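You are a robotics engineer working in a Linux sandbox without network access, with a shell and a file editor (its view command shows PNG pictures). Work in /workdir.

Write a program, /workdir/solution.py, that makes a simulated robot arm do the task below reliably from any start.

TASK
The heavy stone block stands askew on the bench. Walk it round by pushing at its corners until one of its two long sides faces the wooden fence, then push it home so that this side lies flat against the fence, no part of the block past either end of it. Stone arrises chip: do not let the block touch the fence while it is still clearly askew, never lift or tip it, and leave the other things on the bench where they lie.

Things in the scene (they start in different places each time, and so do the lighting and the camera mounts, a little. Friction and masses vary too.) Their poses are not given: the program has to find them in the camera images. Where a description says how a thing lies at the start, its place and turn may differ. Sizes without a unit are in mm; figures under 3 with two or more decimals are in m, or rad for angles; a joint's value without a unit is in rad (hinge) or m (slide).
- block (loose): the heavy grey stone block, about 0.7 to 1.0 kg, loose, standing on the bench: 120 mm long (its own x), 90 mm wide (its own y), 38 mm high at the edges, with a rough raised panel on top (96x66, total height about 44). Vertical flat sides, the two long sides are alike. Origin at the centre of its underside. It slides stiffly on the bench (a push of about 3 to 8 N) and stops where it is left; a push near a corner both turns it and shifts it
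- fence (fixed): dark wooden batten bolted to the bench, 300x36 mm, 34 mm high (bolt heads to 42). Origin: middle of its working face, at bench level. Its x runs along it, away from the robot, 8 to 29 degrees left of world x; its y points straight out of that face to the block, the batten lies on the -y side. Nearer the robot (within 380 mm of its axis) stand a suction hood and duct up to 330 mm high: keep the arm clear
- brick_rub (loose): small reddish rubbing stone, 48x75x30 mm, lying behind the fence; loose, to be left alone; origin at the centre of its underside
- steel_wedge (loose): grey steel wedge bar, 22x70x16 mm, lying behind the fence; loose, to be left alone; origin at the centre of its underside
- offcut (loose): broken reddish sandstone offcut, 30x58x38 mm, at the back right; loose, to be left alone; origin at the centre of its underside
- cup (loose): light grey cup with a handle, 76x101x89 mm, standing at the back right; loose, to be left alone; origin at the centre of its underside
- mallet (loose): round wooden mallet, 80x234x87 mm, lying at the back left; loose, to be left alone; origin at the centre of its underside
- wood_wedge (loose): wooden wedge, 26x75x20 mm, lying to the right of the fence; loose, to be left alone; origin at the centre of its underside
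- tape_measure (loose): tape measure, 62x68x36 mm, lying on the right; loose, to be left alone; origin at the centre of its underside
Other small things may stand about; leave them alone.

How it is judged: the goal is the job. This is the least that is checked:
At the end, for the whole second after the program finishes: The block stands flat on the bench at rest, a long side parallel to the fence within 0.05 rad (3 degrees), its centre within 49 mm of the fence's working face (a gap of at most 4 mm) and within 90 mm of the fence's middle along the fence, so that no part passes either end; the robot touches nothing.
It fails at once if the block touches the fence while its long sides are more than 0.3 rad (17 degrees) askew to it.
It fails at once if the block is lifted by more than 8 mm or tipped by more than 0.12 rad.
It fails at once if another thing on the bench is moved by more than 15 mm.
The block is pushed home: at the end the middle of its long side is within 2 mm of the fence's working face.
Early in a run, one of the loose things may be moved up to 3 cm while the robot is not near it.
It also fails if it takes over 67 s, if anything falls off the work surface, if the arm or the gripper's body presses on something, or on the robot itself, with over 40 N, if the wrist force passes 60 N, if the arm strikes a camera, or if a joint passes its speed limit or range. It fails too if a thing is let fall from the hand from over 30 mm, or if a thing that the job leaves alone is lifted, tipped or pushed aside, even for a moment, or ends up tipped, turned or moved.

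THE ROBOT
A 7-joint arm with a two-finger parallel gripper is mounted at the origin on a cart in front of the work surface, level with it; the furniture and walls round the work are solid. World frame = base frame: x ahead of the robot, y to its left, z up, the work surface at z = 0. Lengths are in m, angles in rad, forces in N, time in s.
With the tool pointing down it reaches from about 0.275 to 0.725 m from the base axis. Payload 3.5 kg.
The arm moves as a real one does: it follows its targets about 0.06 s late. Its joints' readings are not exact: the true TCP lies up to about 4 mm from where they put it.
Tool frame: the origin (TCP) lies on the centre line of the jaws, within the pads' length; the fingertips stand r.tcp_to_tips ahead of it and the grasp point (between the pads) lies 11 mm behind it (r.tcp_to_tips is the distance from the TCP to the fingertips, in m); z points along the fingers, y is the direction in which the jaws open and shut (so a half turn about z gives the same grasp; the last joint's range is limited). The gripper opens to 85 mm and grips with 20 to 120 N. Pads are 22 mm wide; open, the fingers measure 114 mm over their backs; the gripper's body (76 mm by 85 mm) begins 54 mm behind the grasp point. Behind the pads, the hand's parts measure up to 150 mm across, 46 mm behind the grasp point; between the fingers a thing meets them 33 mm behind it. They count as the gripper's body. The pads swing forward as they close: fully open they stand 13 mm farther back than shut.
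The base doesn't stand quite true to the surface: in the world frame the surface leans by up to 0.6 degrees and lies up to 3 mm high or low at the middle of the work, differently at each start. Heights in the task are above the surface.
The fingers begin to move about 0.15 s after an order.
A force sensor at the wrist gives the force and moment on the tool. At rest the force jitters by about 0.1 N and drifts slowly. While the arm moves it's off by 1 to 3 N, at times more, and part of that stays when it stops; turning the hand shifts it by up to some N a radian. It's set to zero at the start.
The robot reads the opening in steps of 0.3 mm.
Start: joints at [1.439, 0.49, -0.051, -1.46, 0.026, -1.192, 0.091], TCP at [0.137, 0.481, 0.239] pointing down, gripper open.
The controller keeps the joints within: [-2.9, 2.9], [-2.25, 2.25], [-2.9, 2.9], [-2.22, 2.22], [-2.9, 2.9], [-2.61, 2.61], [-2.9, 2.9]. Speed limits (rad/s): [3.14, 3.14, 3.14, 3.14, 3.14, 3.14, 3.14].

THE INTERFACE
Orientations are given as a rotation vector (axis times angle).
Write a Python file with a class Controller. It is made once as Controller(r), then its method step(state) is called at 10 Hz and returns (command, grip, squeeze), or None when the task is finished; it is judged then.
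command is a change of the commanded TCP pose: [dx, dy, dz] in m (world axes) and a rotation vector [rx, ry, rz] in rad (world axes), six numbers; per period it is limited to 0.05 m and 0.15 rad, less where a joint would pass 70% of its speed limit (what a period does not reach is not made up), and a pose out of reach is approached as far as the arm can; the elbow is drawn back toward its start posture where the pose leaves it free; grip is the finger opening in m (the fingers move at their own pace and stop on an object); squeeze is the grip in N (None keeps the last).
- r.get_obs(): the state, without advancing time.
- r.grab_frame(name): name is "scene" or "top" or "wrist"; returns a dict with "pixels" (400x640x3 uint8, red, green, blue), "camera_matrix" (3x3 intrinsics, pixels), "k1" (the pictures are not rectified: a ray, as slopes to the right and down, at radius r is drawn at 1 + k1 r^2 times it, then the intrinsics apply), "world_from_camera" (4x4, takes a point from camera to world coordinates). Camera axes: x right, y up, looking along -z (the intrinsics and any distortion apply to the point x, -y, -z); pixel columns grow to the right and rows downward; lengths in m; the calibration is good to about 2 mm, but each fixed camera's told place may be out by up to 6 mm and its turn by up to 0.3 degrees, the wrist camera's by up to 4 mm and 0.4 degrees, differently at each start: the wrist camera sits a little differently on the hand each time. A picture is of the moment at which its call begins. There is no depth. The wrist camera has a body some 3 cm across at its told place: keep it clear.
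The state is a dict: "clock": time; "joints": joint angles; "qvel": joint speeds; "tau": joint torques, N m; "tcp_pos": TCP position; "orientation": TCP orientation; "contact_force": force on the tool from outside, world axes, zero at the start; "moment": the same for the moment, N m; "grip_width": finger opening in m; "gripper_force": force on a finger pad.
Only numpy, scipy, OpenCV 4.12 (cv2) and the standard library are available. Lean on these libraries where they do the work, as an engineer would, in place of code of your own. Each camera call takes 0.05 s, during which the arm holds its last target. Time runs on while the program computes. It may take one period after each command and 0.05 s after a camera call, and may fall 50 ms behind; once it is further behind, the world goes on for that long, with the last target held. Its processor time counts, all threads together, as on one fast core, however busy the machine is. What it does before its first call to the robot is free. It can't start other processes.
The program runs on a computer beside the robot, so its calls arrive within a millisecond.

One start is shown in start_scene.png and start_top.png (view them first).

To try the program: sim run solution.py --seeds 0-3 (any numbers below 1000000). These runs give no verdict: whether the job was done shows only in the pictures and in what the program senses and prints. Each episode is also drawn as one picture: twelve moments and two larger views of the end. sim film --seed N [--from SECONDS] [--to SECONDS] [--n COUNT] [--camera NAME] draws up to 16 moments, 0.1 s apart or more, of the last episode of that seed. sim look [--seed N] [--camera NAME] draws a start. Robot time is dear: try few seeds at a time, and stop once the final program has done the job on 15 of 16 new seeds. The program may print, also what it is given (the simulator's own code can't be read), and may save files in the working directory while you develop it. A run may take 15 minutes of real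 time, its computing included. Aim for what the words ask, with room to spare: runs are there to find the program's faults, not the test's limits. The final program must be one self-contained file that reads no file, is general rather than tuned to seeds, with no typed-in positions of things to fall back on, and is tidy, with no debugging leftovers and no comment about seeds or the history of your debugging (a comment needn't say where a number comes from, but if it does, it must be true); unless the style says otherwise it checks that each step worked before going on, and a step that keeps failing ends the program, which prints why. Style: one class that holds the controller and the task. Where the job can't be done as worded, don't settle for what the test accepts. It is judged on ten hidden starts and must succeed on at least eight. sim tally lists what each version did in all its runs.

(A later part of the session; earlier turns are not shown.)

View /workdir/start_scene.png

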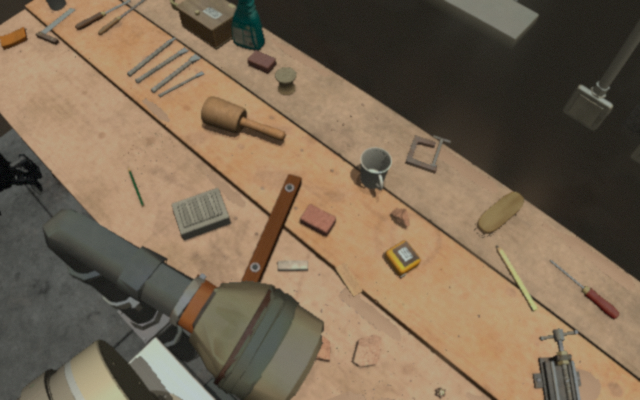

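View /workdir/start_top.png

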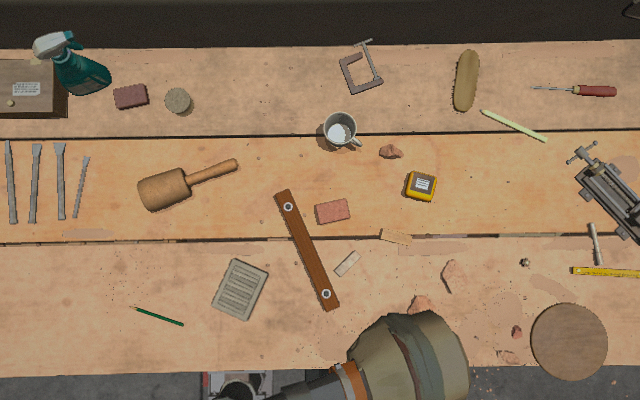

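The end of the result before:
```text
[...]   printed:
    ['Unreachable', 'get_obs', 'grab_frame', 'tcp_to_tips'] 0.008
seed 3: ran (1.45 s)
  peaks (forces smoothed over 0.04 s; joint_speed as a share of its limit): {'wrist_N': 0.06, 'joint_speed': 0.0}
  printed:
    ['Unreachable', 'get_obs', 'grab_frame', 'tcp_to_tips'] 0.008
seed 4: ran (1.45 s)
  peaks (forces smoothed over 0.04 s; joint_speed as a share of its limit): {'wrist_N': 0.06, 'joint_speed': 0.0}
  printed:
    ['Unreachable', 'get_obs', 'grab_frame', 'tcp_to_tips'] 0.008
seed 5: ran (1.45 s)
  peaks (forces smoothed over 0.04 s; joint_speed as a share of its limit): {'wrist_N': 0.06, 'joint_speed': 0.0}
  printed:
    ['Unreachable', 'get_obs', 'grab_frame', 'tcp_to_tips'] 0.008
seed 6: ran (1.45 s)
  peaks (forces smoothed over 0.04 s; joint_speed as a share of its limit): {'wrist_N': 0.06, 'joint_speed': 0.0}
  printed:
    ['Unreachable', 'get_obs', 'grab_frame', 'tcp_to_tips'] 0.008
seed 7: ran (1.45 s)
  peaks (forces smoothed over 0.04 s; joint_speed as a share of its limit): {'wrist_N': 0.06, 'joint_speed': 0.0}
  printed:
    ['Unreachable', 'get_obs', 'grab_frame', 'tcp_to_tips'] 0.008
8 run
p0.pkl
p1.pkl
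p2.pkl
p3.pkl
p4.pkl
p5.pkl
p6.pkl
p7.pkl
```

```bash
cd /workdir; cat > ortho.py <<'E'
import pickle,numpy as np,cv2
def proj(f,P):
    T=f['world_from_camera'];K=f['camera_matrix']
    c=(P-T[:3,3])@T[:3,:3]
    x=c[...,0]/-c[...,2];y=c[...,1]/c[...,2]
    d=1+f['k1']*(x*x+y*y)
    return np.stack([K[0,0]*x*d+K[0,2],K[1,1]*y*d+K[1,2]],-1)
def ortho(f,z,x0=0.1,x1=0.85,y0=-0.15,y1=0.6,res=0.001):
    xs=np.arange(x1,x0,-res);ys=np.arange(y1,y0,-res)
    X,Y=np.meshgrid(xs,ys,indexing='ij')
    uv=proj(f,np.stack([X,Y,0*X+z],-1)).astype('f4')
    return cv2.remap(f['pixels'],uv[...,0],uv[...,1],cv2.INTER_CUBIC)[...,::-1].copy()
if __name__=='__main__':
    o=[]
    for i in (0,1):
        st,f=pickle.load(open(f'd/p{i}.pkl','rb'))
        r=[]
        for c in('top','scene'):
            im=ortho(f[c],0.038)
            for k in range(50,750,100): 
                cv2.line(im,(0,k),(750,k),(255,255,0),1); cv2.line(im,(k-50,0),(k-50,750),(255,255,0),1)
            r.append(im)
        o.append(np.hstack(r))
    cv2.imwrite('m.png',np.vstack(o))
E
python3 ortho.py
```

View /workdir/m.png

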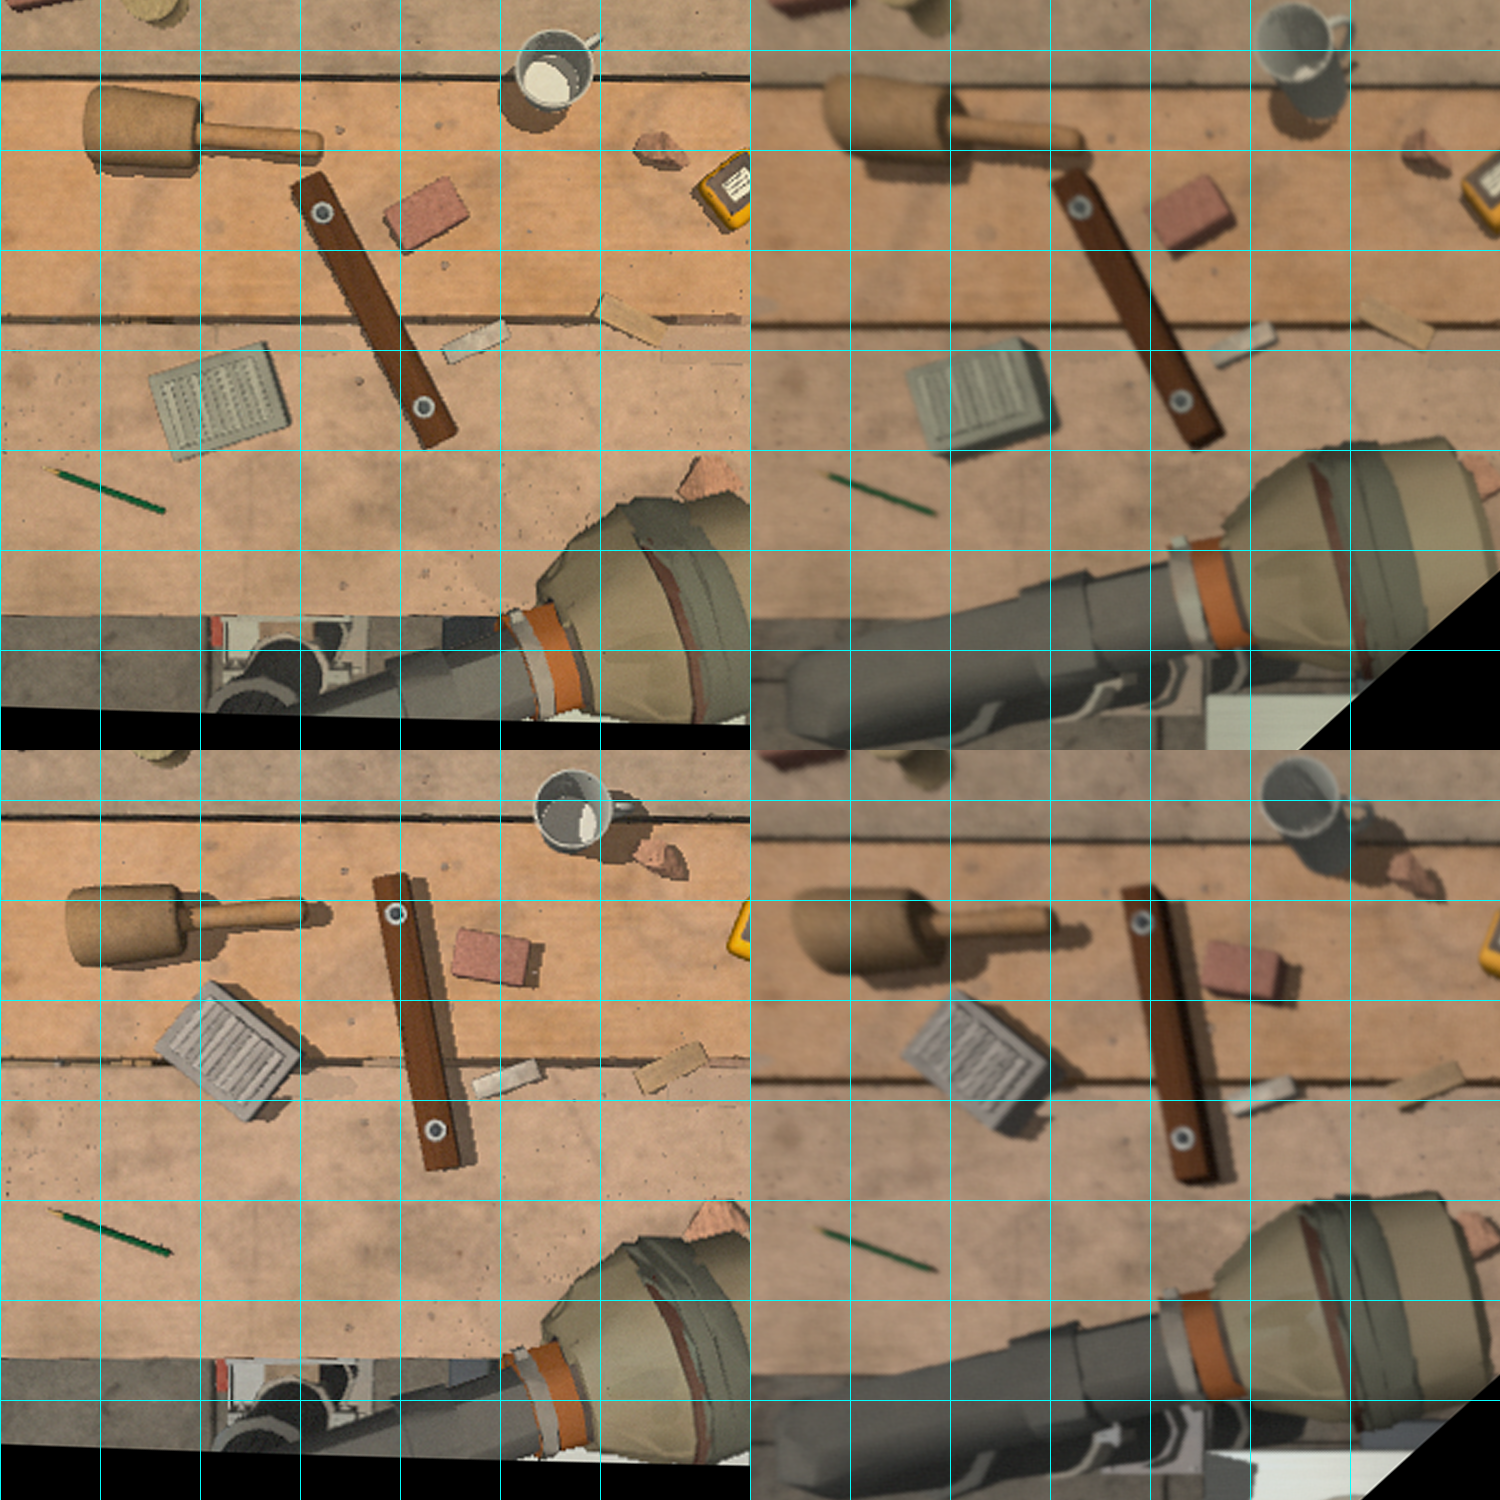

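```bash
cd /workdir; cat > v.py <<'E'
from ortho import *
rows=[]
for i in range(8):
    st,f=pickle.load(open(f'd/p{i}.pkl','rb'))
    im=ortho(f['top'],0.038,0.25,0.85,0.05,0.65,0.002)
    a=cv2.GaussianBlur(im.astype('f4'),(0,0),0.8)+4
    w=(a[...,2]-a[...,0])/(a[...,2]+a[...,0])
    L=np.log(a); bg=np.median(L,axis=1,keepdims=True)
    d=(L-bg)
    g=lambda v:cv2.cvtColor(np.clip(v,0,255).astype('u1'),cv2.COLOR_GRAY2BGR)
    rows.append(np.hstack([im,g(w*380),np.clip(128+d*200,0,255).astype('u1')]))
    print(np.median(w))
cv2.imwrite('m.png',np.hstack([np.vstack(rows[:4]),np.vstack(rows[4:])]))
E
python3 v.py
```

View /workdir/m.png

```text
0.23209952
0.20097613
0.17684904
0.18693171
0.19109526
0.21545233
0.169198
0.18573824
```

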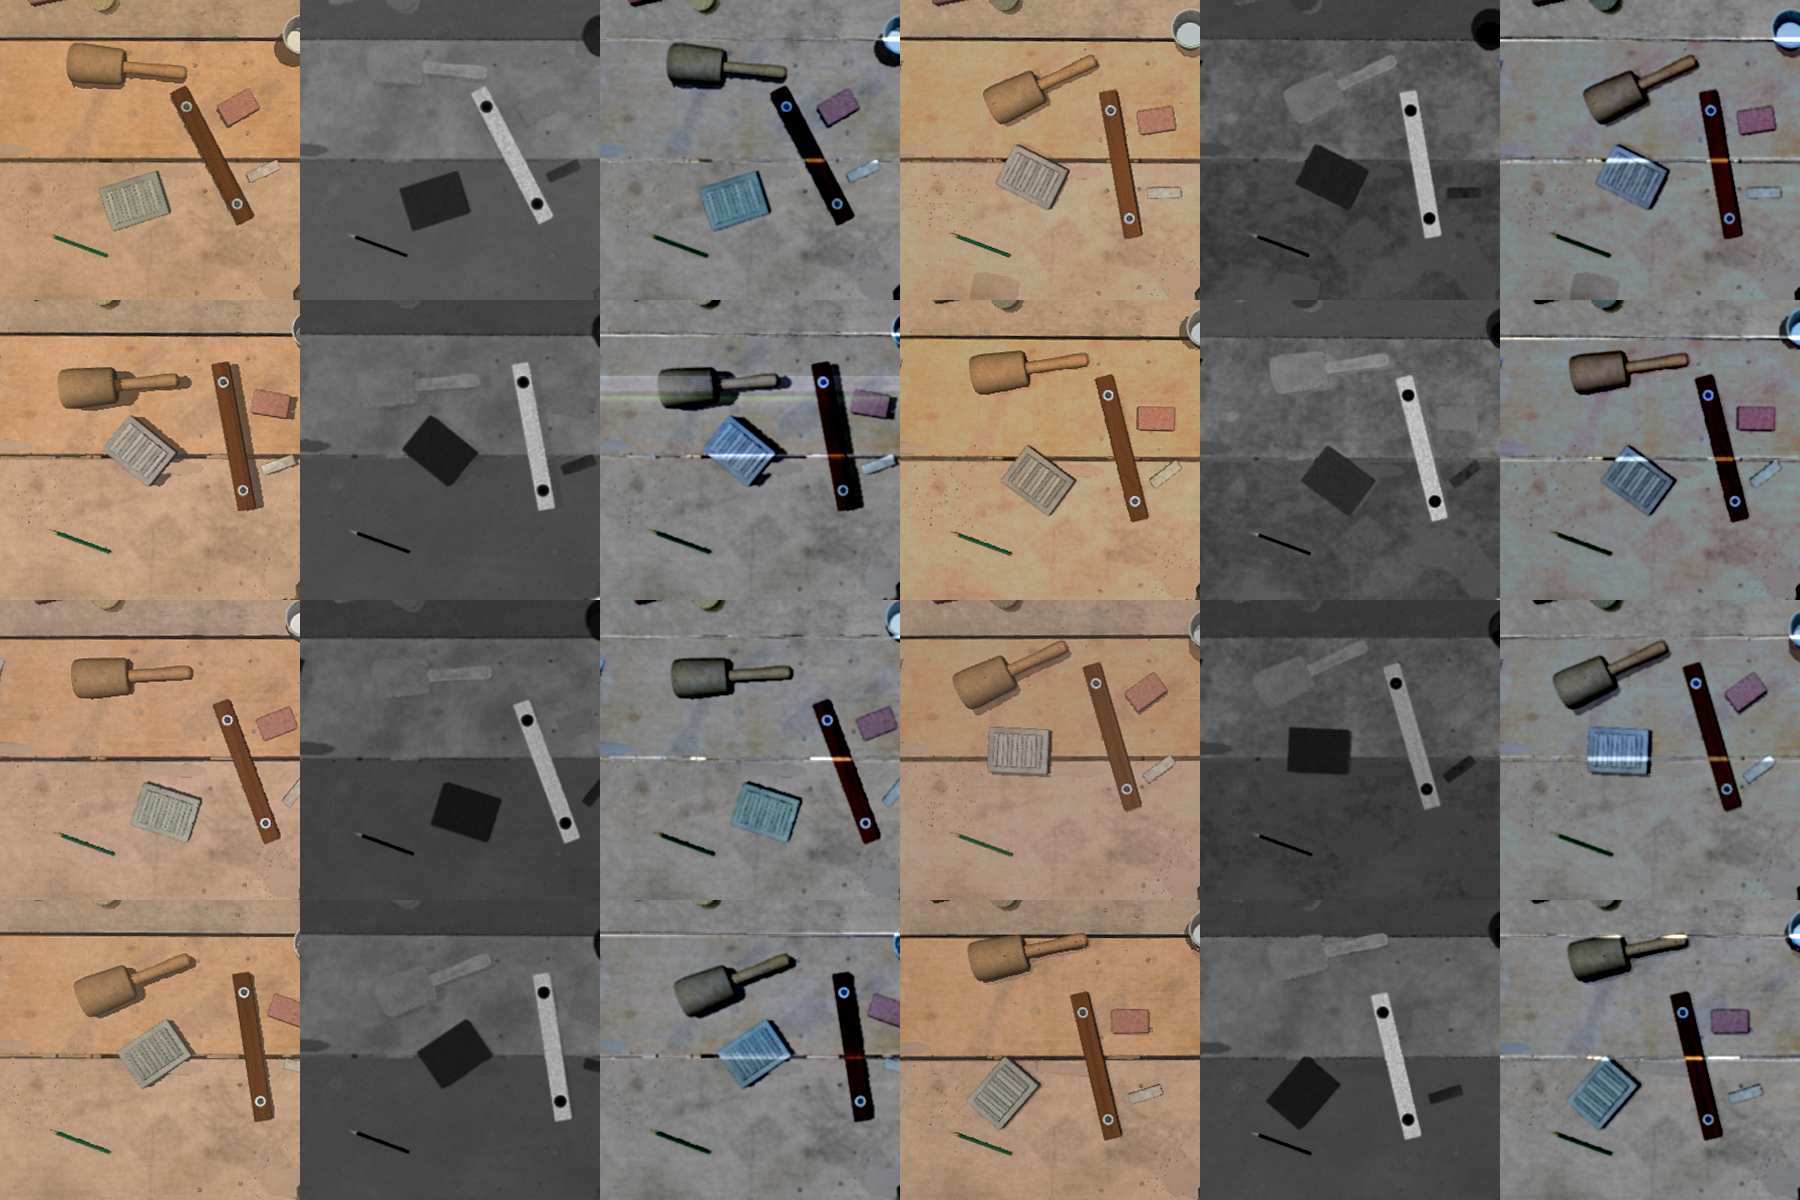

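```bash
cd /workdir; cat > solution.py <<'E'
"""Walk a stone block round by its corners, then push it home against a fence.

The top camera finds the fence, the block and the things to keep clear of; the wrist camera
measures the block afresh before every push. The shut fingertips turn the block by pushes near
its corners, and the two parted fingertips then push it square until the wrist feels the fence.

A planar pose is an array (x, y, angle). The hand always points down; its angle is that of the
tool's x axis, which is the side the wrist camera is on.
"""
import itertools

import cv2
import numpy as np
from scipy import ndimage, optimize
from scipy.spatial.transform import Rotation


class Controller:
    PERIOD = 0.1

    # Things: half length, half width, height.
    BLOCK = (0.060, 0.045, 0.038)
    FENCE = (0.150, 0.018, 0.034)
    FENCE_ANGLES = np.radians(np.arange(2, 36, 2))
    MALLET_PARTS = ((-0.061, 0.056, 0.042), (0.056, 0.061, 0.017))  # offset, half length, half width
    MALLET_AXIS_HEIGHT = 0.04
    HOOD_RADIUS = 0.38

    # Plan view of the bench within the arm's reach: rows run along x, columns along y.
    MAP_ORIGIN = np.array([0.24, -0.12])
    MAP_SHAPE = (320, 400)
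    MAP_CELL = 0.002

    # The hand. Footprints are half sizes along the tool's x and y.
    PAD_HALF_WIDTH = 0.011
    FINGER_FOOTPRINT = (0.012, 0.030)
    KNUCKLE_FOOTPRINT = (0.030, 0.060)
    CAMERA_OFFSET = 0.068
    REACH = (HOOD_RADIUS + 0.065, 0.71)
    WRIST_TURN = 2.6
    TIP_HEIGHT = 0.016
    TRAVEL_HEIGHT = 0.135
    SURVEY_HEIGHT = 0.24

    # Pushing.
    FRICTION_RADIUS = 0.05   # friction moment over friction force of the sliding block
    CORNER_INSET = 0.015
    STANDOFF = 0.016
    LARGEST_TURN = np.radians(46)
    SQUARE_ENOUGH = np.radians(7)
    HOME_OPENING = 0.06
    HOME_SLANT = 0.25
    CHECK_GAP = 0.018
    PUSH_SPEED = 0.045
    SEAT_SPEED = 0.006
    SEAT_FORCE = 12.0        # on top of the sliding friction
    JAM_FORCE = 25.0
    TOUCH_FORCE = 10.0
    LAST_START = 55.0        # no push is begun after this time

    class Failure(Exception):
        """A step did not work and the task cannot go on."""

    def __init__(self, r):
        self.r = r
        self.push_height = self.TIP_HEIGHT + r.tcp_to_tips
        self.cells = self.MAP_ORIGIN + self.MAP_CELL * np.moveaxis(np.indices(self.MAP_SHAPE), 0, -1)
        self.state = None
        self.target = None       # commanded x, y, angle, z of the hand
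        self.opening = 0.0
        self.fence = None        # pose of the middle of the working face
        self.top_shift = None    # takes places seen by the top camera to the hand's world
        self.mallet = None
        self.small_things = None
        self.mallet_distance = None
        self.thing_distance = None
        self.script = self.task()

    def step(self, state):
        self.state = state
        try:
            return next(self.script), self.opening, 20.0
        except StopIteration:
            return None
        except self.Failure as failure:
            print(f"Giving up: {failure}")
            return None

    # ------------------------------------------------------------------ the task

    def task(self):
        self.target = self.hand()
        block = yield from self.survey()
        jams = 0
        while not self.is_home(block):
            if self.state["clock"] > self.LAST_START:
                raise self.Failure("out of time with the block not yet home")
            self.update_mallet()
            push = self.plan(block)
            if push is None:
                worked, block = yield from self.push_home(block)
            else:
                worked, block = yield from self.push_corner(block, *push)
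            jams += not worked
            if jams >= 3:
                raise self.Failure("three pushes did not go as planned")
            block = yield from self.look(block)
        along, gap, skew = self.against_fence(block)
        print(f"Block home: gap {gap * 1e3:.1f} mm, skew {np.degrees(skew):.1f} deg, "
              f"{along * 1e3:.0f} mm from the fence's middle")

    def survey(self):
        """Find everything from above, then tie the top camera to the hand by way of the fence."""
        for _ in range(3):
            top = self.r.grab_frame("top")
            batten = self.find_box(top, self.FENCE, +1, self.FENCE_ANGLES)
            block = None if batten is None else self.find_block(top, batten)
            if block is not None:
                break
            yield from self.wait(0.3)
        else:
            raise self.Failure("the top camera does not show both the fence and the block")
        self.small_things = self.find_small_things(top, batten, block)
        self.mallet = self.find_mallet(top, batten, block)
        if self.mallet is None:
            raise self.Failure("cannot find the mallet, so cannot keep clear of it")

        view = self.compose(batten, (0.0, 0.09, 0.0))
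        yield from self.move(view, self.SURVEY_HEIGHT)
        for _ in range(3):
            yield from self.settle()
            seen = self.fit_box(self.r.grab_frame("wrist"), batten, self.FENCE, +1, reach=0.02)
            if seen is not None:
                break
        else:
            raise self.Failure("the wrist camera does not show the fence")
        self.top_shift = np.append(seen[:2] - batten[:2], 0.0)
        self.fence = self.compose(seen, (0.0, self.FENCE[1], 0.0))
        self.map_obstacles()
        return (yield from self.look(block + self.top_shift))

    def look(self, guess):
        """Hold the wrist camera over the block and measure its pose."""
        for height in (self.TRAVEL_HEIGHT, self.SURVEY_HEIGHT, self.SURVEY_HEIGHT):
            view = self.compose((*guess[:2], self.target[2]), (-0.05, 0.0, 0.0))
            view[:2] *= max(1.0, self.REACH[0] / np.hypot(*view[:2]))
            yield from self.move(view, height)
            yield from self.settle()
            frame = self.r.grab_frame("wrist")
            nearby = np.linalg.norm(self.cells - guess[:2], axis=-1) < 0.07
            block = self.find_box(frame, self.BLOCK, -1, np.radians(np.arange(0, 180, 6)), nearby)
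            if block is not None:
                return block
        raise self.Failure("the wrist camera has lost the block")

    def push_corner(self, block, face, turn):
        """Turn the block by one push near a corner. Returns (worked, where it should now be)."""
        blocks, hands = self.corner_paths(block, face, turn)
        flip = self.choose_heading(hands)
        self.opening = 0.0
        if not (yield from self.set_down(hands[0] + flip)):
            return False, block
        path = np.column_stack([hands + flip, np.full(len(hands), self.push_height)])
        path[:, 2] += self.target[2] - path[0, 2]
        worked = yield from self.follow(path, self.PUSH_SPEED, self.JAM_FORCE)
        yield from self.withdraw(hands[-1, 2])
        return worked, blocks[-1]

    def push_home(self, block):
        """Push a long side with both fingers, check it is square, and seat it on the fence."""
        blocks, hands = self.home_paths(block)
        flip = self.choose_heading(hands)
        heading = hands[0, 2]
        self.opening = self.HOME_OPENING
        if not (yield from self.set_down(hands[0] + flip)):
            return False, block
        rest = self.state["contact_force"]
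        path = np.column_stack([hands + flip, np.full(len(hands), self.push_height)])
        path[:, 2] = self.target[2]
        worked = yield from self.follow(path[:-1], self.PUSH_SPEED, self.JAM_FORCE)
        if worked:
            yield from self.wait(0.2)
            gap = self.gap_if_square(blocks[-2])
            worked = gap is not None and (yield from self.seat(heading, gap, rest))
        yield from self.withdraw(heading)
        return worked, blocks[-1]

    def gap_if_square(self, expected):
        """The gap still to close, by the top camera; None unless the block is seen to be square."""
        frame = self.r.grab_frame("top")
        block = self.fit_box(frame, expected - self.top_shift, self.BLOCK, -1, reach=0.014)
        if block is None:
            return None
        _, gap, skew = self.against_fence(block + self.top_shift)
        return gap if abs(skew) < self.SQUARE_ENOUGH else None

    def seat(self, heading, gap, rest):
        """Creep on until the fence pushes back. Returns whether it did."""
        forward = np.array([np.cos(heading), np.sin(heading), 0.0])
        sliding = []
        while gap > -0.012:
            resistance = (rest - self.state["contact_force"]) @ forward
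            if gap > 0.006:
                sliding.append(resistance)
            if resistance > self.SEAT_FORCE + np.clip(np.median(sliding or [6.0]), 3.0, 10.0):
                return gap < 0.008
            advance = self.PERIOD * self.SEAT_SPEED * (3 if gap > 0.008 else 1)
            gap -= advance
            yield self.command(self.target + np.append(advance * forward, 0.0))
        return False

    def is_home(self, block):
        along, gap, skew = self.against_fence(block)
        return gap < 0.004 and abs(skew) < 0.03 and abs(along) < 0.085

    # ------------------------------------------------------------------ planning

    def against_fence(self, block):
        """The block's offset along the fence, the gap at the middle of its long side, its skew."""
        along, out = self.rotate(block[:2] - self.fence[:2], -self.fence[2])
        return along, out - self.BLOCK[1], self.wrap(block[2] - self.fence[2], np.pi)

    def corner_paths(self, block, face, turn):
        """Poses of block and hand during a push square to one of the four faces, near the corner
        that gives this turn. Such a push swings the block about a fixed point on its far side."""
        across, depth = (self.BLOCK[1], self.BLOCK[0]) if face % 2 == 0 else self.BLOCK[:2]
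        lever = -np.sign(turn) * (across - self.CORNER_INSET)
        pivot = -self.FRICTION_RADIUS ** 2 / lever
        quarter = np.array([0.0, 0.0, face * np.pi / 2])
        centre = self.compose(block + quarter, (0.0, pivot, 0.0))
        swung = [centre + (0.0, 0.0, angle) for angle in np.linspace(0.0, turn, 10)]
        blocks = [self.compose(pose, (0.0, -pivot, 0.0)) - quarter for pose in swung]
        hands = [self.compose(pose, (-depth - self.PAD_HALF_WIDTH, lever - pivot, 0.0)) for pose in swung]
        return np.array(blocks), np.array([self.compose(hands[0], (-self.STANDOFF, 0.0, 0.0))] + hands)

    def home_paths(self, block):
        """Poses of block and hand during the push home, which slants toward the fence's middle.
        The last but one is where the hand stops to check that the block is square."""
        along, gap, skew = self.against_fence(block)
        check = min(gap, self.CHECK_GAP)
        slant = self.HOME_SLANT * (gap - check)
        end = along - np.clip(along, -slant, slant)
        places = np.vstack([np.linspace((along, gap), (end, check), 8), (end, 0.0)])
        blocks = [self.compose(self.fence, (s, g + self.BLOCK[1], 0.0)) for s, g in places]
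        behind = self.BLOCK[1] + self.PAD_HALF_WIDTH
        hands = [self.compose(pose, (0.0, behind, -np.pi / 2)) for pose in blocks]
        standoff = self.STANDOFF + self.HOME_OPENING / 2 * abs(np.tan(skew))
        return np.array(blocks), np.array([self.compose(hands[0], (-standoff, 0.0, 0.0))] + hands)

    def plan(self, block):
        """The first (face, turn) of the safest short series of corner pushes that squares the
        block and leaves it a clear way home; None if it is ready to be pushed home now."""
        skew = self.against_fence(block)[2]
        best_cost, best = np.inf, None
        if abs(skew) < self.SQUARE_ENOUGH:
            best_cost = self.home_cost(block)
        turns = [-skew] + [np.sign(skew) * np.pi - skew] * bool(abs(skew) > np.radians(60))
        series = [[turn / count] * count for turn in turns for count in (1, 2, 3)
                  if np.radians(3) < abs(turn) / count < self.LARGEST_TURN]
        series += [[-skew + detour, -detour] for detour in (-0.5, 0.5)
                   if abs(detour - skew) < self.LARGEST_TURN]
        for steps in series:
            for faces in itertools.product(range(4), repeat=len(steps)):
                pose, cost = block, 0.0
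                for face, turn in zip(faces, steps):
                    pose, extra = self.corner_cost(pose, face, turn)
                    cost += extra
                    if cost >= best_cost:
                        break
                else:
                    cost += self.home_cost(pose)
                    if cost < best_cost:
                        best_cost, best = cost, (faces[0], steps[0])
        if not np.isfinite(best_cost):
            raise self.Failure("no way to push the block keeps clear of the other things")
        return best

    def corner_cost(self, block, face, turn):
        blocks, hands = self.corner_paths(block, face, turn)
        outline = self.outline(blocks, self.BLOCK)
        fence_gap = self.fence_distance(outline).min(axis=1)
        cost = 1.0 + 0.1 * (face % 2 == 0) + self.path_cost(blocks, hands, self.FINGER_FOOTPRINT)
        cost += self.crowding(fence_gap[1:].min(), min(0.015, fence_gap[0] - 0.002), 0.05)
        return blocks[-1], cost

    def home_cost(self, block):
        blocks, hands = self.home_paths(block)
        along = self.against_fence(blocks[-1])[0]
        fingers = (self.FINGER_FOOTPRINT[0], self.FINGER_FOOTPRINT[1] + self.HOME_OPENING / 2)
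        spare = self.FENCE[0] - self.BLOCK[0] - abs(along)
        return self.path_cost(blocks, hands, fingers) + self.crowding(spare, 0.01, 0.07)

    def path_cost(self, blocks, hands, fingers):
        """Cost of coming near things on the bench; infinite if too near or out of the arm's room."""
        radii = np.hypot(hands[:, 0], hands[:, 1])
        if radii.min() < self.REACH[0] or radii.max() > self.REACH[1] or self.choose_heading(hands) is None:
            return np.inf
        block_gap = self.lookup(self.thing_distance, self.outline(blocks, self.BLOCK)).min(axis=1)
        tips = self.outline(hands, fingers)
        hand_gap = min(self.lookup(self.thing_distance, tips).min(), self.fence_distance(tips).min(),
                       self.lookup(self.mallet_distance, self.outline(hands, self.KNUCKLE_FOOTPRINT)).min())
        return (self.crowding(block_gap[1:].min(), min(0.008, block_gap[0] - 0.002), 0.035)
                + self.crowding(hand_gap, 0.008, 0.035))

    @staticmethod
    def crowding(gap, least, ample):
        return np.inf if gap < least else 4.0 * max(0.0, 1.0 - gap / ample) ** 2

    def choose_heading(self, hands):
        """The hand pushes as well backwards as forwards. Returns the change of pose (none or a half
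        turn) that keeps the last joint in range and the camera off the hood; None if neither does."""
        bearing = np.arctan2(hands[:, 1], hands[:, 0])
        now = self.target[2] - np.arctan2(self.target[1], self.target[0])
        options = []
        for flip in (0.0, np.pi):
            angle = hands[:, 2] + flip
            wrist = self.wrap(angle - bearing)
            camera = hands[:, :2] + self.CAMERA_OFFSET * np.column_stack([np.cos(angle), np.sin(angle)])
            if np.abs(wrist).max() < self.WRIST_TURN and np.hypot(*camera.T).min() > self.HOOD_RADIUS + 0.025:
                options.append((abs(wrist[0] - now), flip))
        return np.array([0.0, 0.0, min(options)[1]]) if options else None

    def fence_distance(self, points):
        local = self.rotate(points - self.fence[:2], -self.fence[2]) + (0.0, self.FENCE[1])
        return np.linalg.norm(np.maximum(np.abs(local) - self.FENCE[:2], 0.0), axis=-1)

    def map_obstacles(self):
        """Maps of the signed distance to the mallet, and to anything that is to be left alone."""
        mallet = self.mallet_mask(self.cells, self.mallet)
        self.mallet_distance, self.thing_distance = (
            self.MAP_CELL * (ndimage.distance_transform_edt(~mask) - ndimage.distance_transform_edt(mask))
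            for mask in (mallet, mallet | self.small_things))

    def lookup(self, distances, points):
        index = (points - self.top_shift[:2] - self.MAP_ORIGIN) / self.MAP_CELL
        return ndimage.map_coordinates(distances, np.moveaxis(index, -1, 0), order=1, mode="nearest")

    # ------------------------------------------------------------------ vision

    @staticmethod
    def sample(frame, image, points, height):
        """Values of the image where it shows these points (a 2-D array of x, y); NaN outside it."""
        pose, matrix = frame["world_from_camera"], frame["camera_matrix"]
        z = np.broadcast_to(height, points.shape[:-1])
        local = (np.dstack([points, z]) - pose[:3, 3]) @ pose[:3, :3]
        slopes = local[..., :2] * (1.0, -1.0) / -local[..., 2:]
        radius2 = np.sum(slopes ** 2, axis=-1, keepdims=True)
        pixels = slopes * (1.0 + frame["k1"] * radius2) * np.diag(matrix)[:2] + matrix[:2, 2]
        pixels[(radius2[..., 0] > 1.5) | (local[..., 2] > 0.0)] = -10.0
        return cv2.remap(image, pixels.astype(np.float32), None, cv2.INTER_LINEAR, borderValue=(np.nan,) * 3)

    @staticmethod
    def colours(frame):
        return cv2.GaussianBlur(frame["pixels"].astype(np.float32), (0, 0), 0.7) + 4.0

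    def warmth(self, frame):
        """Red against blue, which shadows hardly change: low on the stone, high on the fence."""
        red, _, blue = cv2.split(self.colours(frame))
        return (red - blue) / (red + blue)

    def match(self, image, shape, radius, angles, allowed=None):
        """Best pose on the map, and its correlation, of the mask given by shape(points, pose)."""
        cells = int(radius / self.MAP_CELL)
        grid = self.MAP_CELL * (np.moveaxis(np.indices((2 * cells + 1,) * 2), 0, -1) - cells)
        allowed = np.ones(self.MAP_SHAPE, bool) if allowed is None else allowed
        rows, columns = ndimage.find_objects(allowed.astype(int))[0]
        window = np.pad(image, cells, mode="edge")[rows.start:rows.stop + 2 * cells,
                                                   columns.start:columns.stop + 2 * cells]
        best, best_score = None, -np.inf
        for angle in angles:
            inside = shape(grid, (0.0, 0.0, angle))
            ring = cv2.dilate(inside.astype(np.uint8), np.ones((13, 13))).astype(bool) & ~inside
            template = (inside / inside.sum() - ring / ring.sum()).astype(np.float32)
            scores = np.where(allowed[rows, columns], cv2.matchTemplate(window, template, cv2.TM_CCORR), -np.inf)
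            index = np.unravel_index(scores.argmax(), scores.shape)
            if scores[index] > best_score:
                best, best_score = np.append(self.cells[rows, columns][index], angle), scores[index]
        return best, best_score

    def find_box(self, frame, size, sign, angles, allowed=None):
        """Pose of a box that is warmer (sign +1) or greyer (-1) than the bench, or None."""
        warmth = self.sample(frame, self.warmth(frame), self.cells, size[2])
        contrast = np.clip(np.nan_to_num(sign * (warmth - np.nanmedian(warmth))), -0.03, 0.15)
        guess, _ = self.match(contrast, lambda points, pose: self.box_mask(points, pose, size),
                              np.hypot(*size[:2]) + 0.014, angles, allowed)
        return self.fit_box(frame, guess, size, sign, reach=0.012)

    def find_block(self, frame, batten):
        local = self.rotate(self.cells - batten[:2], -batten[2])
        before_fence = (np.abs(local[..., 0]) < 0.2) & (np.abs(local[..., 1] - 0.2) < 0.15)
        on_bench = np.linalg.norm(self.cells, axis=-1) > self.HOOD_RADIUS
        return self.find_box(frame, self.BLOCK, -1, np.radians(np.arange(0, 180, 6)), before_fence & on_bench)

    def fit_box(self, frame, guess, size, sign, reach):
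        """Fit a box's silhouette to the picture, seeking its edges within reach of the guess.
        Returns the pose, or None if too little of the outline agrees with it."""
        warmth = sign * self.warmth(frame)
        camera = frame["world_from_camera"][:2, 3]
        rim, normals = self.rim(size, 0.004, 0.005)
        pose = np.array(guess, float)
        for span in (reach, 0.007, 0.005):
            points, outward = pose[:2] + self.rotate(rim, pose[2]), self.rotate(normals, pose[2])
            # Where a side face is in view the silhouette is its foot, elsewhere the top edge.
            heights = np.where(np.sum((camera - points) * outward, axis=1) > 0.0, 0.0, size[2])
            offsets = np.arange(-span - 0.003, span + 0.003, 0.00025)
            profiles = self.sample(frame, warmth, points[:, None] + offsets[:, None] * outward[:, None],
                                   heights[:, None])
            drop = np.nan_to_num(-ndimage.gaussian_filter1d(profiles, 4, axis=1, order=1, mode="nearest"))
            found = drop.max(axis=1) > 0.002
            if found.sum() < 20:
                return None
            measured = offsets[drop.argmax(axis=1)][found]
            # Unknowns: shift, turn, and a swelling that takes up blur and errors of height.
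            moment = rim[:, 0] * normals[:, 1] - rim[:, 1] * normals[:, 0]
            model = np.column_stack([normals, moment, np.ones(len(rim))])[found]
            change = optimize.least_squares(
                lambda p: np.append(model @ p - measured, 0.05 * p * (1, 1, size[0], 1)),
                np.zeros(4), loss="soft_l1", f_scale=0.0005, x_scale=(1, 1, 1 / size[0], 1)).x
            pose = self.compose(pose, change[:3])
        agree = np.abs(model @ change - measured) < 0.002
        return pose if agree.sum() > 0.45 * len(rim) and abs(change[3]) < 0.004 else None

    def find_mallet(self, frame, batten, block, near=None):
        """Pose of the mallet, which is darker than the bench but of its colour, or None."""
        brightness = np.log(self.sample(frame, self.colours(frame)[..., 0].copy(), self.cells,
                                        self.MALLET_AXIS_HEIGHT))
        darkness = np.nan_to_num(np.nanpercentile(brightness, 70) - brightness)
        darkness = np.clip(ndimage.grey_opening(darkness, (7, 1)), 0.0, 0.35).astype(np.float32)
        warmth = self.sample(frame, self.warmth(frame), self.cells, self.MALLET_AXIS_HEIGHT)
        darkness[warmth < 0.7 * np.nanmedian(warmth)] = 0.0
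        darkness[self.box_mask(self.cells, batten, np.add(self.FENCE, 0.004))] = 0.0
        if near is None:
            allowed = self.rotate(self.cells - batten[:2], -batten[2])[..., 1] > 0.0
            near, _ = self.match(darkness, self.mallet_mask, 0.14, np.radians(np.arange(0, 360, 10)), allowed)
        allowed = np.linalg.norm(self.cells - near[:2], axis=-1) < 0.04
        pose, score = self.match(darkness, self.mallet_mask, 0.14,
                                 near[2] + np.radians(np.arange(-12, 13, 3)), allowed)
        self.last_score = score
        return pose if score > 0.12 else None

    def update_mallet(self):
        """Follow the mallet in case it has been moved; while the arm hides it, it stays as it was."""
        batten = self.compose(self.fence - self.top_shift, (0.0, -self.FENCE[1], 0.0))
        seen = self.find_mallet(self.r.grab_frame("top"), batten, None, self.mallet)
        if seen is not None and np.linalg.norm(seen[:2] - self.mallet[:2]) > 0.005:
            self.mallet = seen
            self.map_obstacles()

    def find_small_things(self, frame, batten, block):
        """Map of the patches, other than block and fence, whose hue is not that of their plank."""
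        colours = np.log(self.sample(frame, self.colours(frame), self.cells, 0.01))
        hue = np.nan_to_num(colours[..., :2] - colours[..., 1:])
        odd = np.linalg.norm(hue - np.median(hue, axis=1, keepdims=True), axis=-1) > 0.2
        odd &= ~self.box_mask(self.cells, block, np.add(self.BLOCK, 0.015))
        odd &= ~self.box_mask(self.cells, batten, np.add(self.FENCE, 0.015))
        labels, _ = ndimage.label(ndimage.binary_opening(odd, np.ones((2, 2))), np.ones((3, 3)))
        area = np.bincount(labels.ravel()) * self.MAP_CELL ** 2
        return (labels > 0) & (area[labels] > 0.015 ** 2)

    # ------------------------------------------------------------------ motion

    def hand(self):
        """Measured x, y, angle, z of the hand, the angle unwrapped as the last joint sees it."""
        x, y, z = self.state["tcp_pos"]
        axis = Rotation.from_rotvec(self.state["orientation"]).apply((1.0, 0.0, 0.0))
        return self.unwrapped((x, y, np.arctan2(axis[1], axis[0])), z)

    def unwrapped(self, pose, height):
        bearing = np.arctan2(pose[1], pose[0])
        return np.array([pose[0], pose[1], bearing + self.wrap(pose[2] - bearing), height])

    def command(self, target):
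        dx, dy, turn, dz = target - self.target
        self.target = np.array(target)
        return np.array([dx, dy, dz, 0.0, 0.0, turn])

    def wait(self, seconds):
        for _ in range(round(seconds / self.PERIOD)):
            yield np.zeros(6)

    def follow(self, path, speed, force_limit):
        """Run smoothly along rows of x, y, angle, z. Stops and returns False on too much force."""
        steps = np.diff(path, axis=0)
        durations = np.maximum(np.linalg.norm(steps[:, [0, 1, 3]], axis=1) / speed, np.abs(steps[:, 2]) / 1.3)
        times = np.append(0.0, np.cumsum(durations + 1e-6))
        pace = np.convolve(np.ones(int(np.ceil(times[-1] / self.PERIOD))), (1, 2, 1))
        rest = self.state["contact_force"]
        for time in times[-1] * np.cumsum(pace) / pace.sum():
            yield self.command(np.array([np.interp(time, times, column) for column in path.T]))
            if np.linalg.norm(self.state["contact_force"] - rest) > force_limit:
                return False
        return True

    def move(self, pose, height):
        """Move through free space."""
        if not (yield from self.follow(np.array([self.target, self.unwrapped(pose, height)]), 0.25, self.JAM_FORCE)):
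            raise self.Failure("the hand met something while moving through free space")

    def settle(self):
        """Come to rest at the commanded pose, making up whatever the arm fell short of."""
        goal = self.target
        for _ in range(4):
            yield from self.wait(0.2)
            self.target = self.hand()
            error = goal - self.target
            if np.linalg.norm(error[[0, 1, 3]]) < 0.002 and abs(error[2]) < 0.006:
                self.target = goal
                return
            yield from self.move(goal[:3], goal[3])
        raise self.Failure("the arm does not reach the pose asked of it")

    def set_down(self, pose):
        """Lower the fingertips beside the block. Rises again and returns False if they land on something."""
        yield from self.move(pose, self.TRAVEL_HEIGHT)
        yield from self.settle()
        if abs(self.state["grip_width"] - self.opening) > 0.006:
            yield from self.wait(0.6)
        for height, speed in ((0.07, 0.2), (self.push_height, 0.06)):
            path = np.array([self.target, np.append(self.target[:3], height)])
            if not (yield from self.follow(path, speed, self.TOUCH_FORCE)):
                yield from self.move(self.target[:3], self.TRAVEL_HEIGHT)
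                return False
        yield from self.wait(0.1)
        return True

    def withdraw(self, heading):
        """Back off the block, so as not to drag it upward, and rise."""
        back = self.target - 0.01 * np.array([np.cos(heading), np.sin(heading), 0.0, 0.0])
        yield from self.follow(np.array([self.target, back]), 0.1, np.inf)
        yield from self.move(back[:3], self.TRAVEL_HEIGHT)

    # ------------------------------------------------------------------ plane geometry

    @staticmethod
    def wrap(angle, period=2 * np.pi):
        return (angle + period / 2) % period - period / 2

    @staticmethod
    def rotate(points, angle):
        cos, sin = np.cos(angle), np.sin(angle)
        return np.asarray(points) @ np.array([[cos, sin], [-sin, cos]])

    def compose(self, pose, local):
        return np.append(pose[:2] + self.rotate(local[:2], pose[2]), pose[2] + local[2])

    def box_mask(self, points, pose, size):
        return np.all(np.abs(self.rotate(points - pose[:2], -pose[2])) <= size[:2], axis=-1)

    def mallet_mask(self, points, pose):
        return np.any([self.box_mask(points, self.compose(pose, (offset, 0.0, 0.0)), size)
                       for offset, *size in self.MALLET_PARTS], axis=0)

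    @staticmethod
    def rim(size, spacing, inset=0.0):
        """Points round a rectangle, stopping short of its corners by inset, and their outward normals."""
        points, normals = [], []
        for axis, side in itertools.product((0, 1), (-1.0, 1.0)):
            normal, half = side * np.eye(2)[axis], size[1 - axis] - inset
            run = np.linspace(-half, half, int(2 * half / spacing) + 1)
            points.append(normal * size[axis] + np.outer(run, np.eye(2)[1 - axis]))
            normals.append(np.tile(normal, (len(run), 1)))
        return np.vstack(points), np.vstack(normals)

    def outline(self, poses, size):
        """Points round a rectangle at each of the poses."""
        rim = self.rim(size, 0.01)[0]
        return np.array([pose[:2] + self.rotate(rim, pose[2]) for pose in poses])
E
cat > off.py <<'E'
import pickle,time,sys,glob,numpy as np,cv2
from solution import Controller
class R: tcp_to_tips=0.008
ims=[]
for fn in sorted(glob.glob('d/p*.pkl')):
    st,f=pickle.load(open(fn,'rb')); top=f['top']
    c=Controller(R()); c.state=st; c.target=c.hand()
    t=time.process_time()
    bat=c.find_box(top,c.FENCE,1,c.FENCE_ANGLES); b=c.find_block(top,bat); t1=time.process_time()
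    c.small_things=c.find_small_things(top,bat,b); c.mallet=c.find_mallet(top,bat,b); t2=time.process_time()
    c.top_shift=np.zeros(3); c.fence=c.compose(bat,(0,.018,0)); c.map_obstacles()
    print(fn,bat.round(3),b.round(3),np.round(c.against_fence(b),3),c.mallet.round(2),round(c.last_score,2),round(t1-t,2),round(t2-t1,2))
    im=np.nan_to_num(c.sample(top,top['pixels'].astype('f4'),c.cells,0.038)).astype('u1')[...,::-1].copy()
    im[c.small_things]=(255,0,255)
    m=c.mallet_mask(c.cells,c.mallet).astype('u1'); im[(m-cv2.erode(m,np.ones((3,3))))>0]=(0,0,255)
    im=cv2.resize(im,None,fx=1.5,fy=1.5)
    def dr(p,s,col):
        q=p[:2]+c.rotate(np.array([[1,1],[1,-1],[-1,-1],[-1,1]])*s[:2],p[2])
        cv2.polylines(im,[(((q-c.MAP_ORIGIN)/c.MAP_CELL+.5)[:,::-1]*1.5).astype('i4')],True,col)
    dr(bat,c.FENCE,(0,255,0)); dr(b,c.BLOCK,(0,255,0))
    for k in range(5):
        t=time.process_time(); p=c.plan(b); print('   ',p,round(time.process_time()-t,2),np.round(c.against_fence(b),3))
        bl,h=c.home_paths(b) if p is None else c.corner_paths(b,*p)
        b=bl[-1]; dr(b,c.BLOCK,(255,0,0)); dr(h[0],c.FINGER_FOOTPRINT,(0,255,255))
        if p is None: break
    ims.append(im[::-1,::-1])
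ims=ims[:9]; ims+= [ims[0]*0]*(-len(ims)%3)
cv2.imwrite('m.png',np.vstack([np.hstack(ims[i:i+3]) for i in range(0,len(ims),3)]))
E
OMP_NUM_THREADS=1 python3 off.py
```

View /workdir/m.png

```text
d/p0.pkl [0.54  0.228 0.48 ] [0.448 0.384 1.876] [-0.009  0.118  1.396] [0.71 0.39 4.64] 0.19 0.12 0.13
    (2, np.float64(-0.6979174127738692)) 0.22 [-0.009  0.118  1.396]
    (0, np.float64(-0.6979174127738688)) 0.07 [-0.038  0.068  0.698]
    None 0.02 [ 0.016  0.088 -0.   ]
d/p1.pkl [0.578 0.185 0.182] [0.549 0.374 0.889] [0.006 0.128 0.707] [0.68 0.38 4.82] 0.21 0.12 0.13
    (1, np.float64(-0.7070664084702307)) 0.06 [0.006 0.128 0.707]
    None 0.02 [-0.007  0.164  0.   ]
d/p2.pkl [0.508 0.158 0.356] [0.426 0.321 1.264] [-0.02   0.118  0.908] [0.7  0.38 4.76] 0.18 0.11 0.13
    (0, np.float64(-0.45410360363530655)) 0.14 [-0.02   0.118  0.908]
    (3, np.float64(-0.4541036036353061)) 0.07 [0.009 0.141 0.454]
    None 0.02 [0.015 0.117 0.   ]
d/p3.pkl [0.557 0.147 0.152] [0.543 0.343 2.169] [ 0.016  0.133 -1.124] [0.69 0.37 5.06] 0.2 0.12 0.13
Traceback (most recent call last):
  File "/workdir/off.py", line 22, in <module>
    t=time.process_time(); p=c.plan(b); print('   ',p,round(time.process_time()-t,2),np.round(c.against_fence(b),3))
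                             ~~~~~~^^^
  File "/workdir/solution.py", line 275, in plan
    raise self.Failure("no way to push the block keeps clear of the other things")
solution.Controller.Failure: no way to push the block keeps clear of the other things
```

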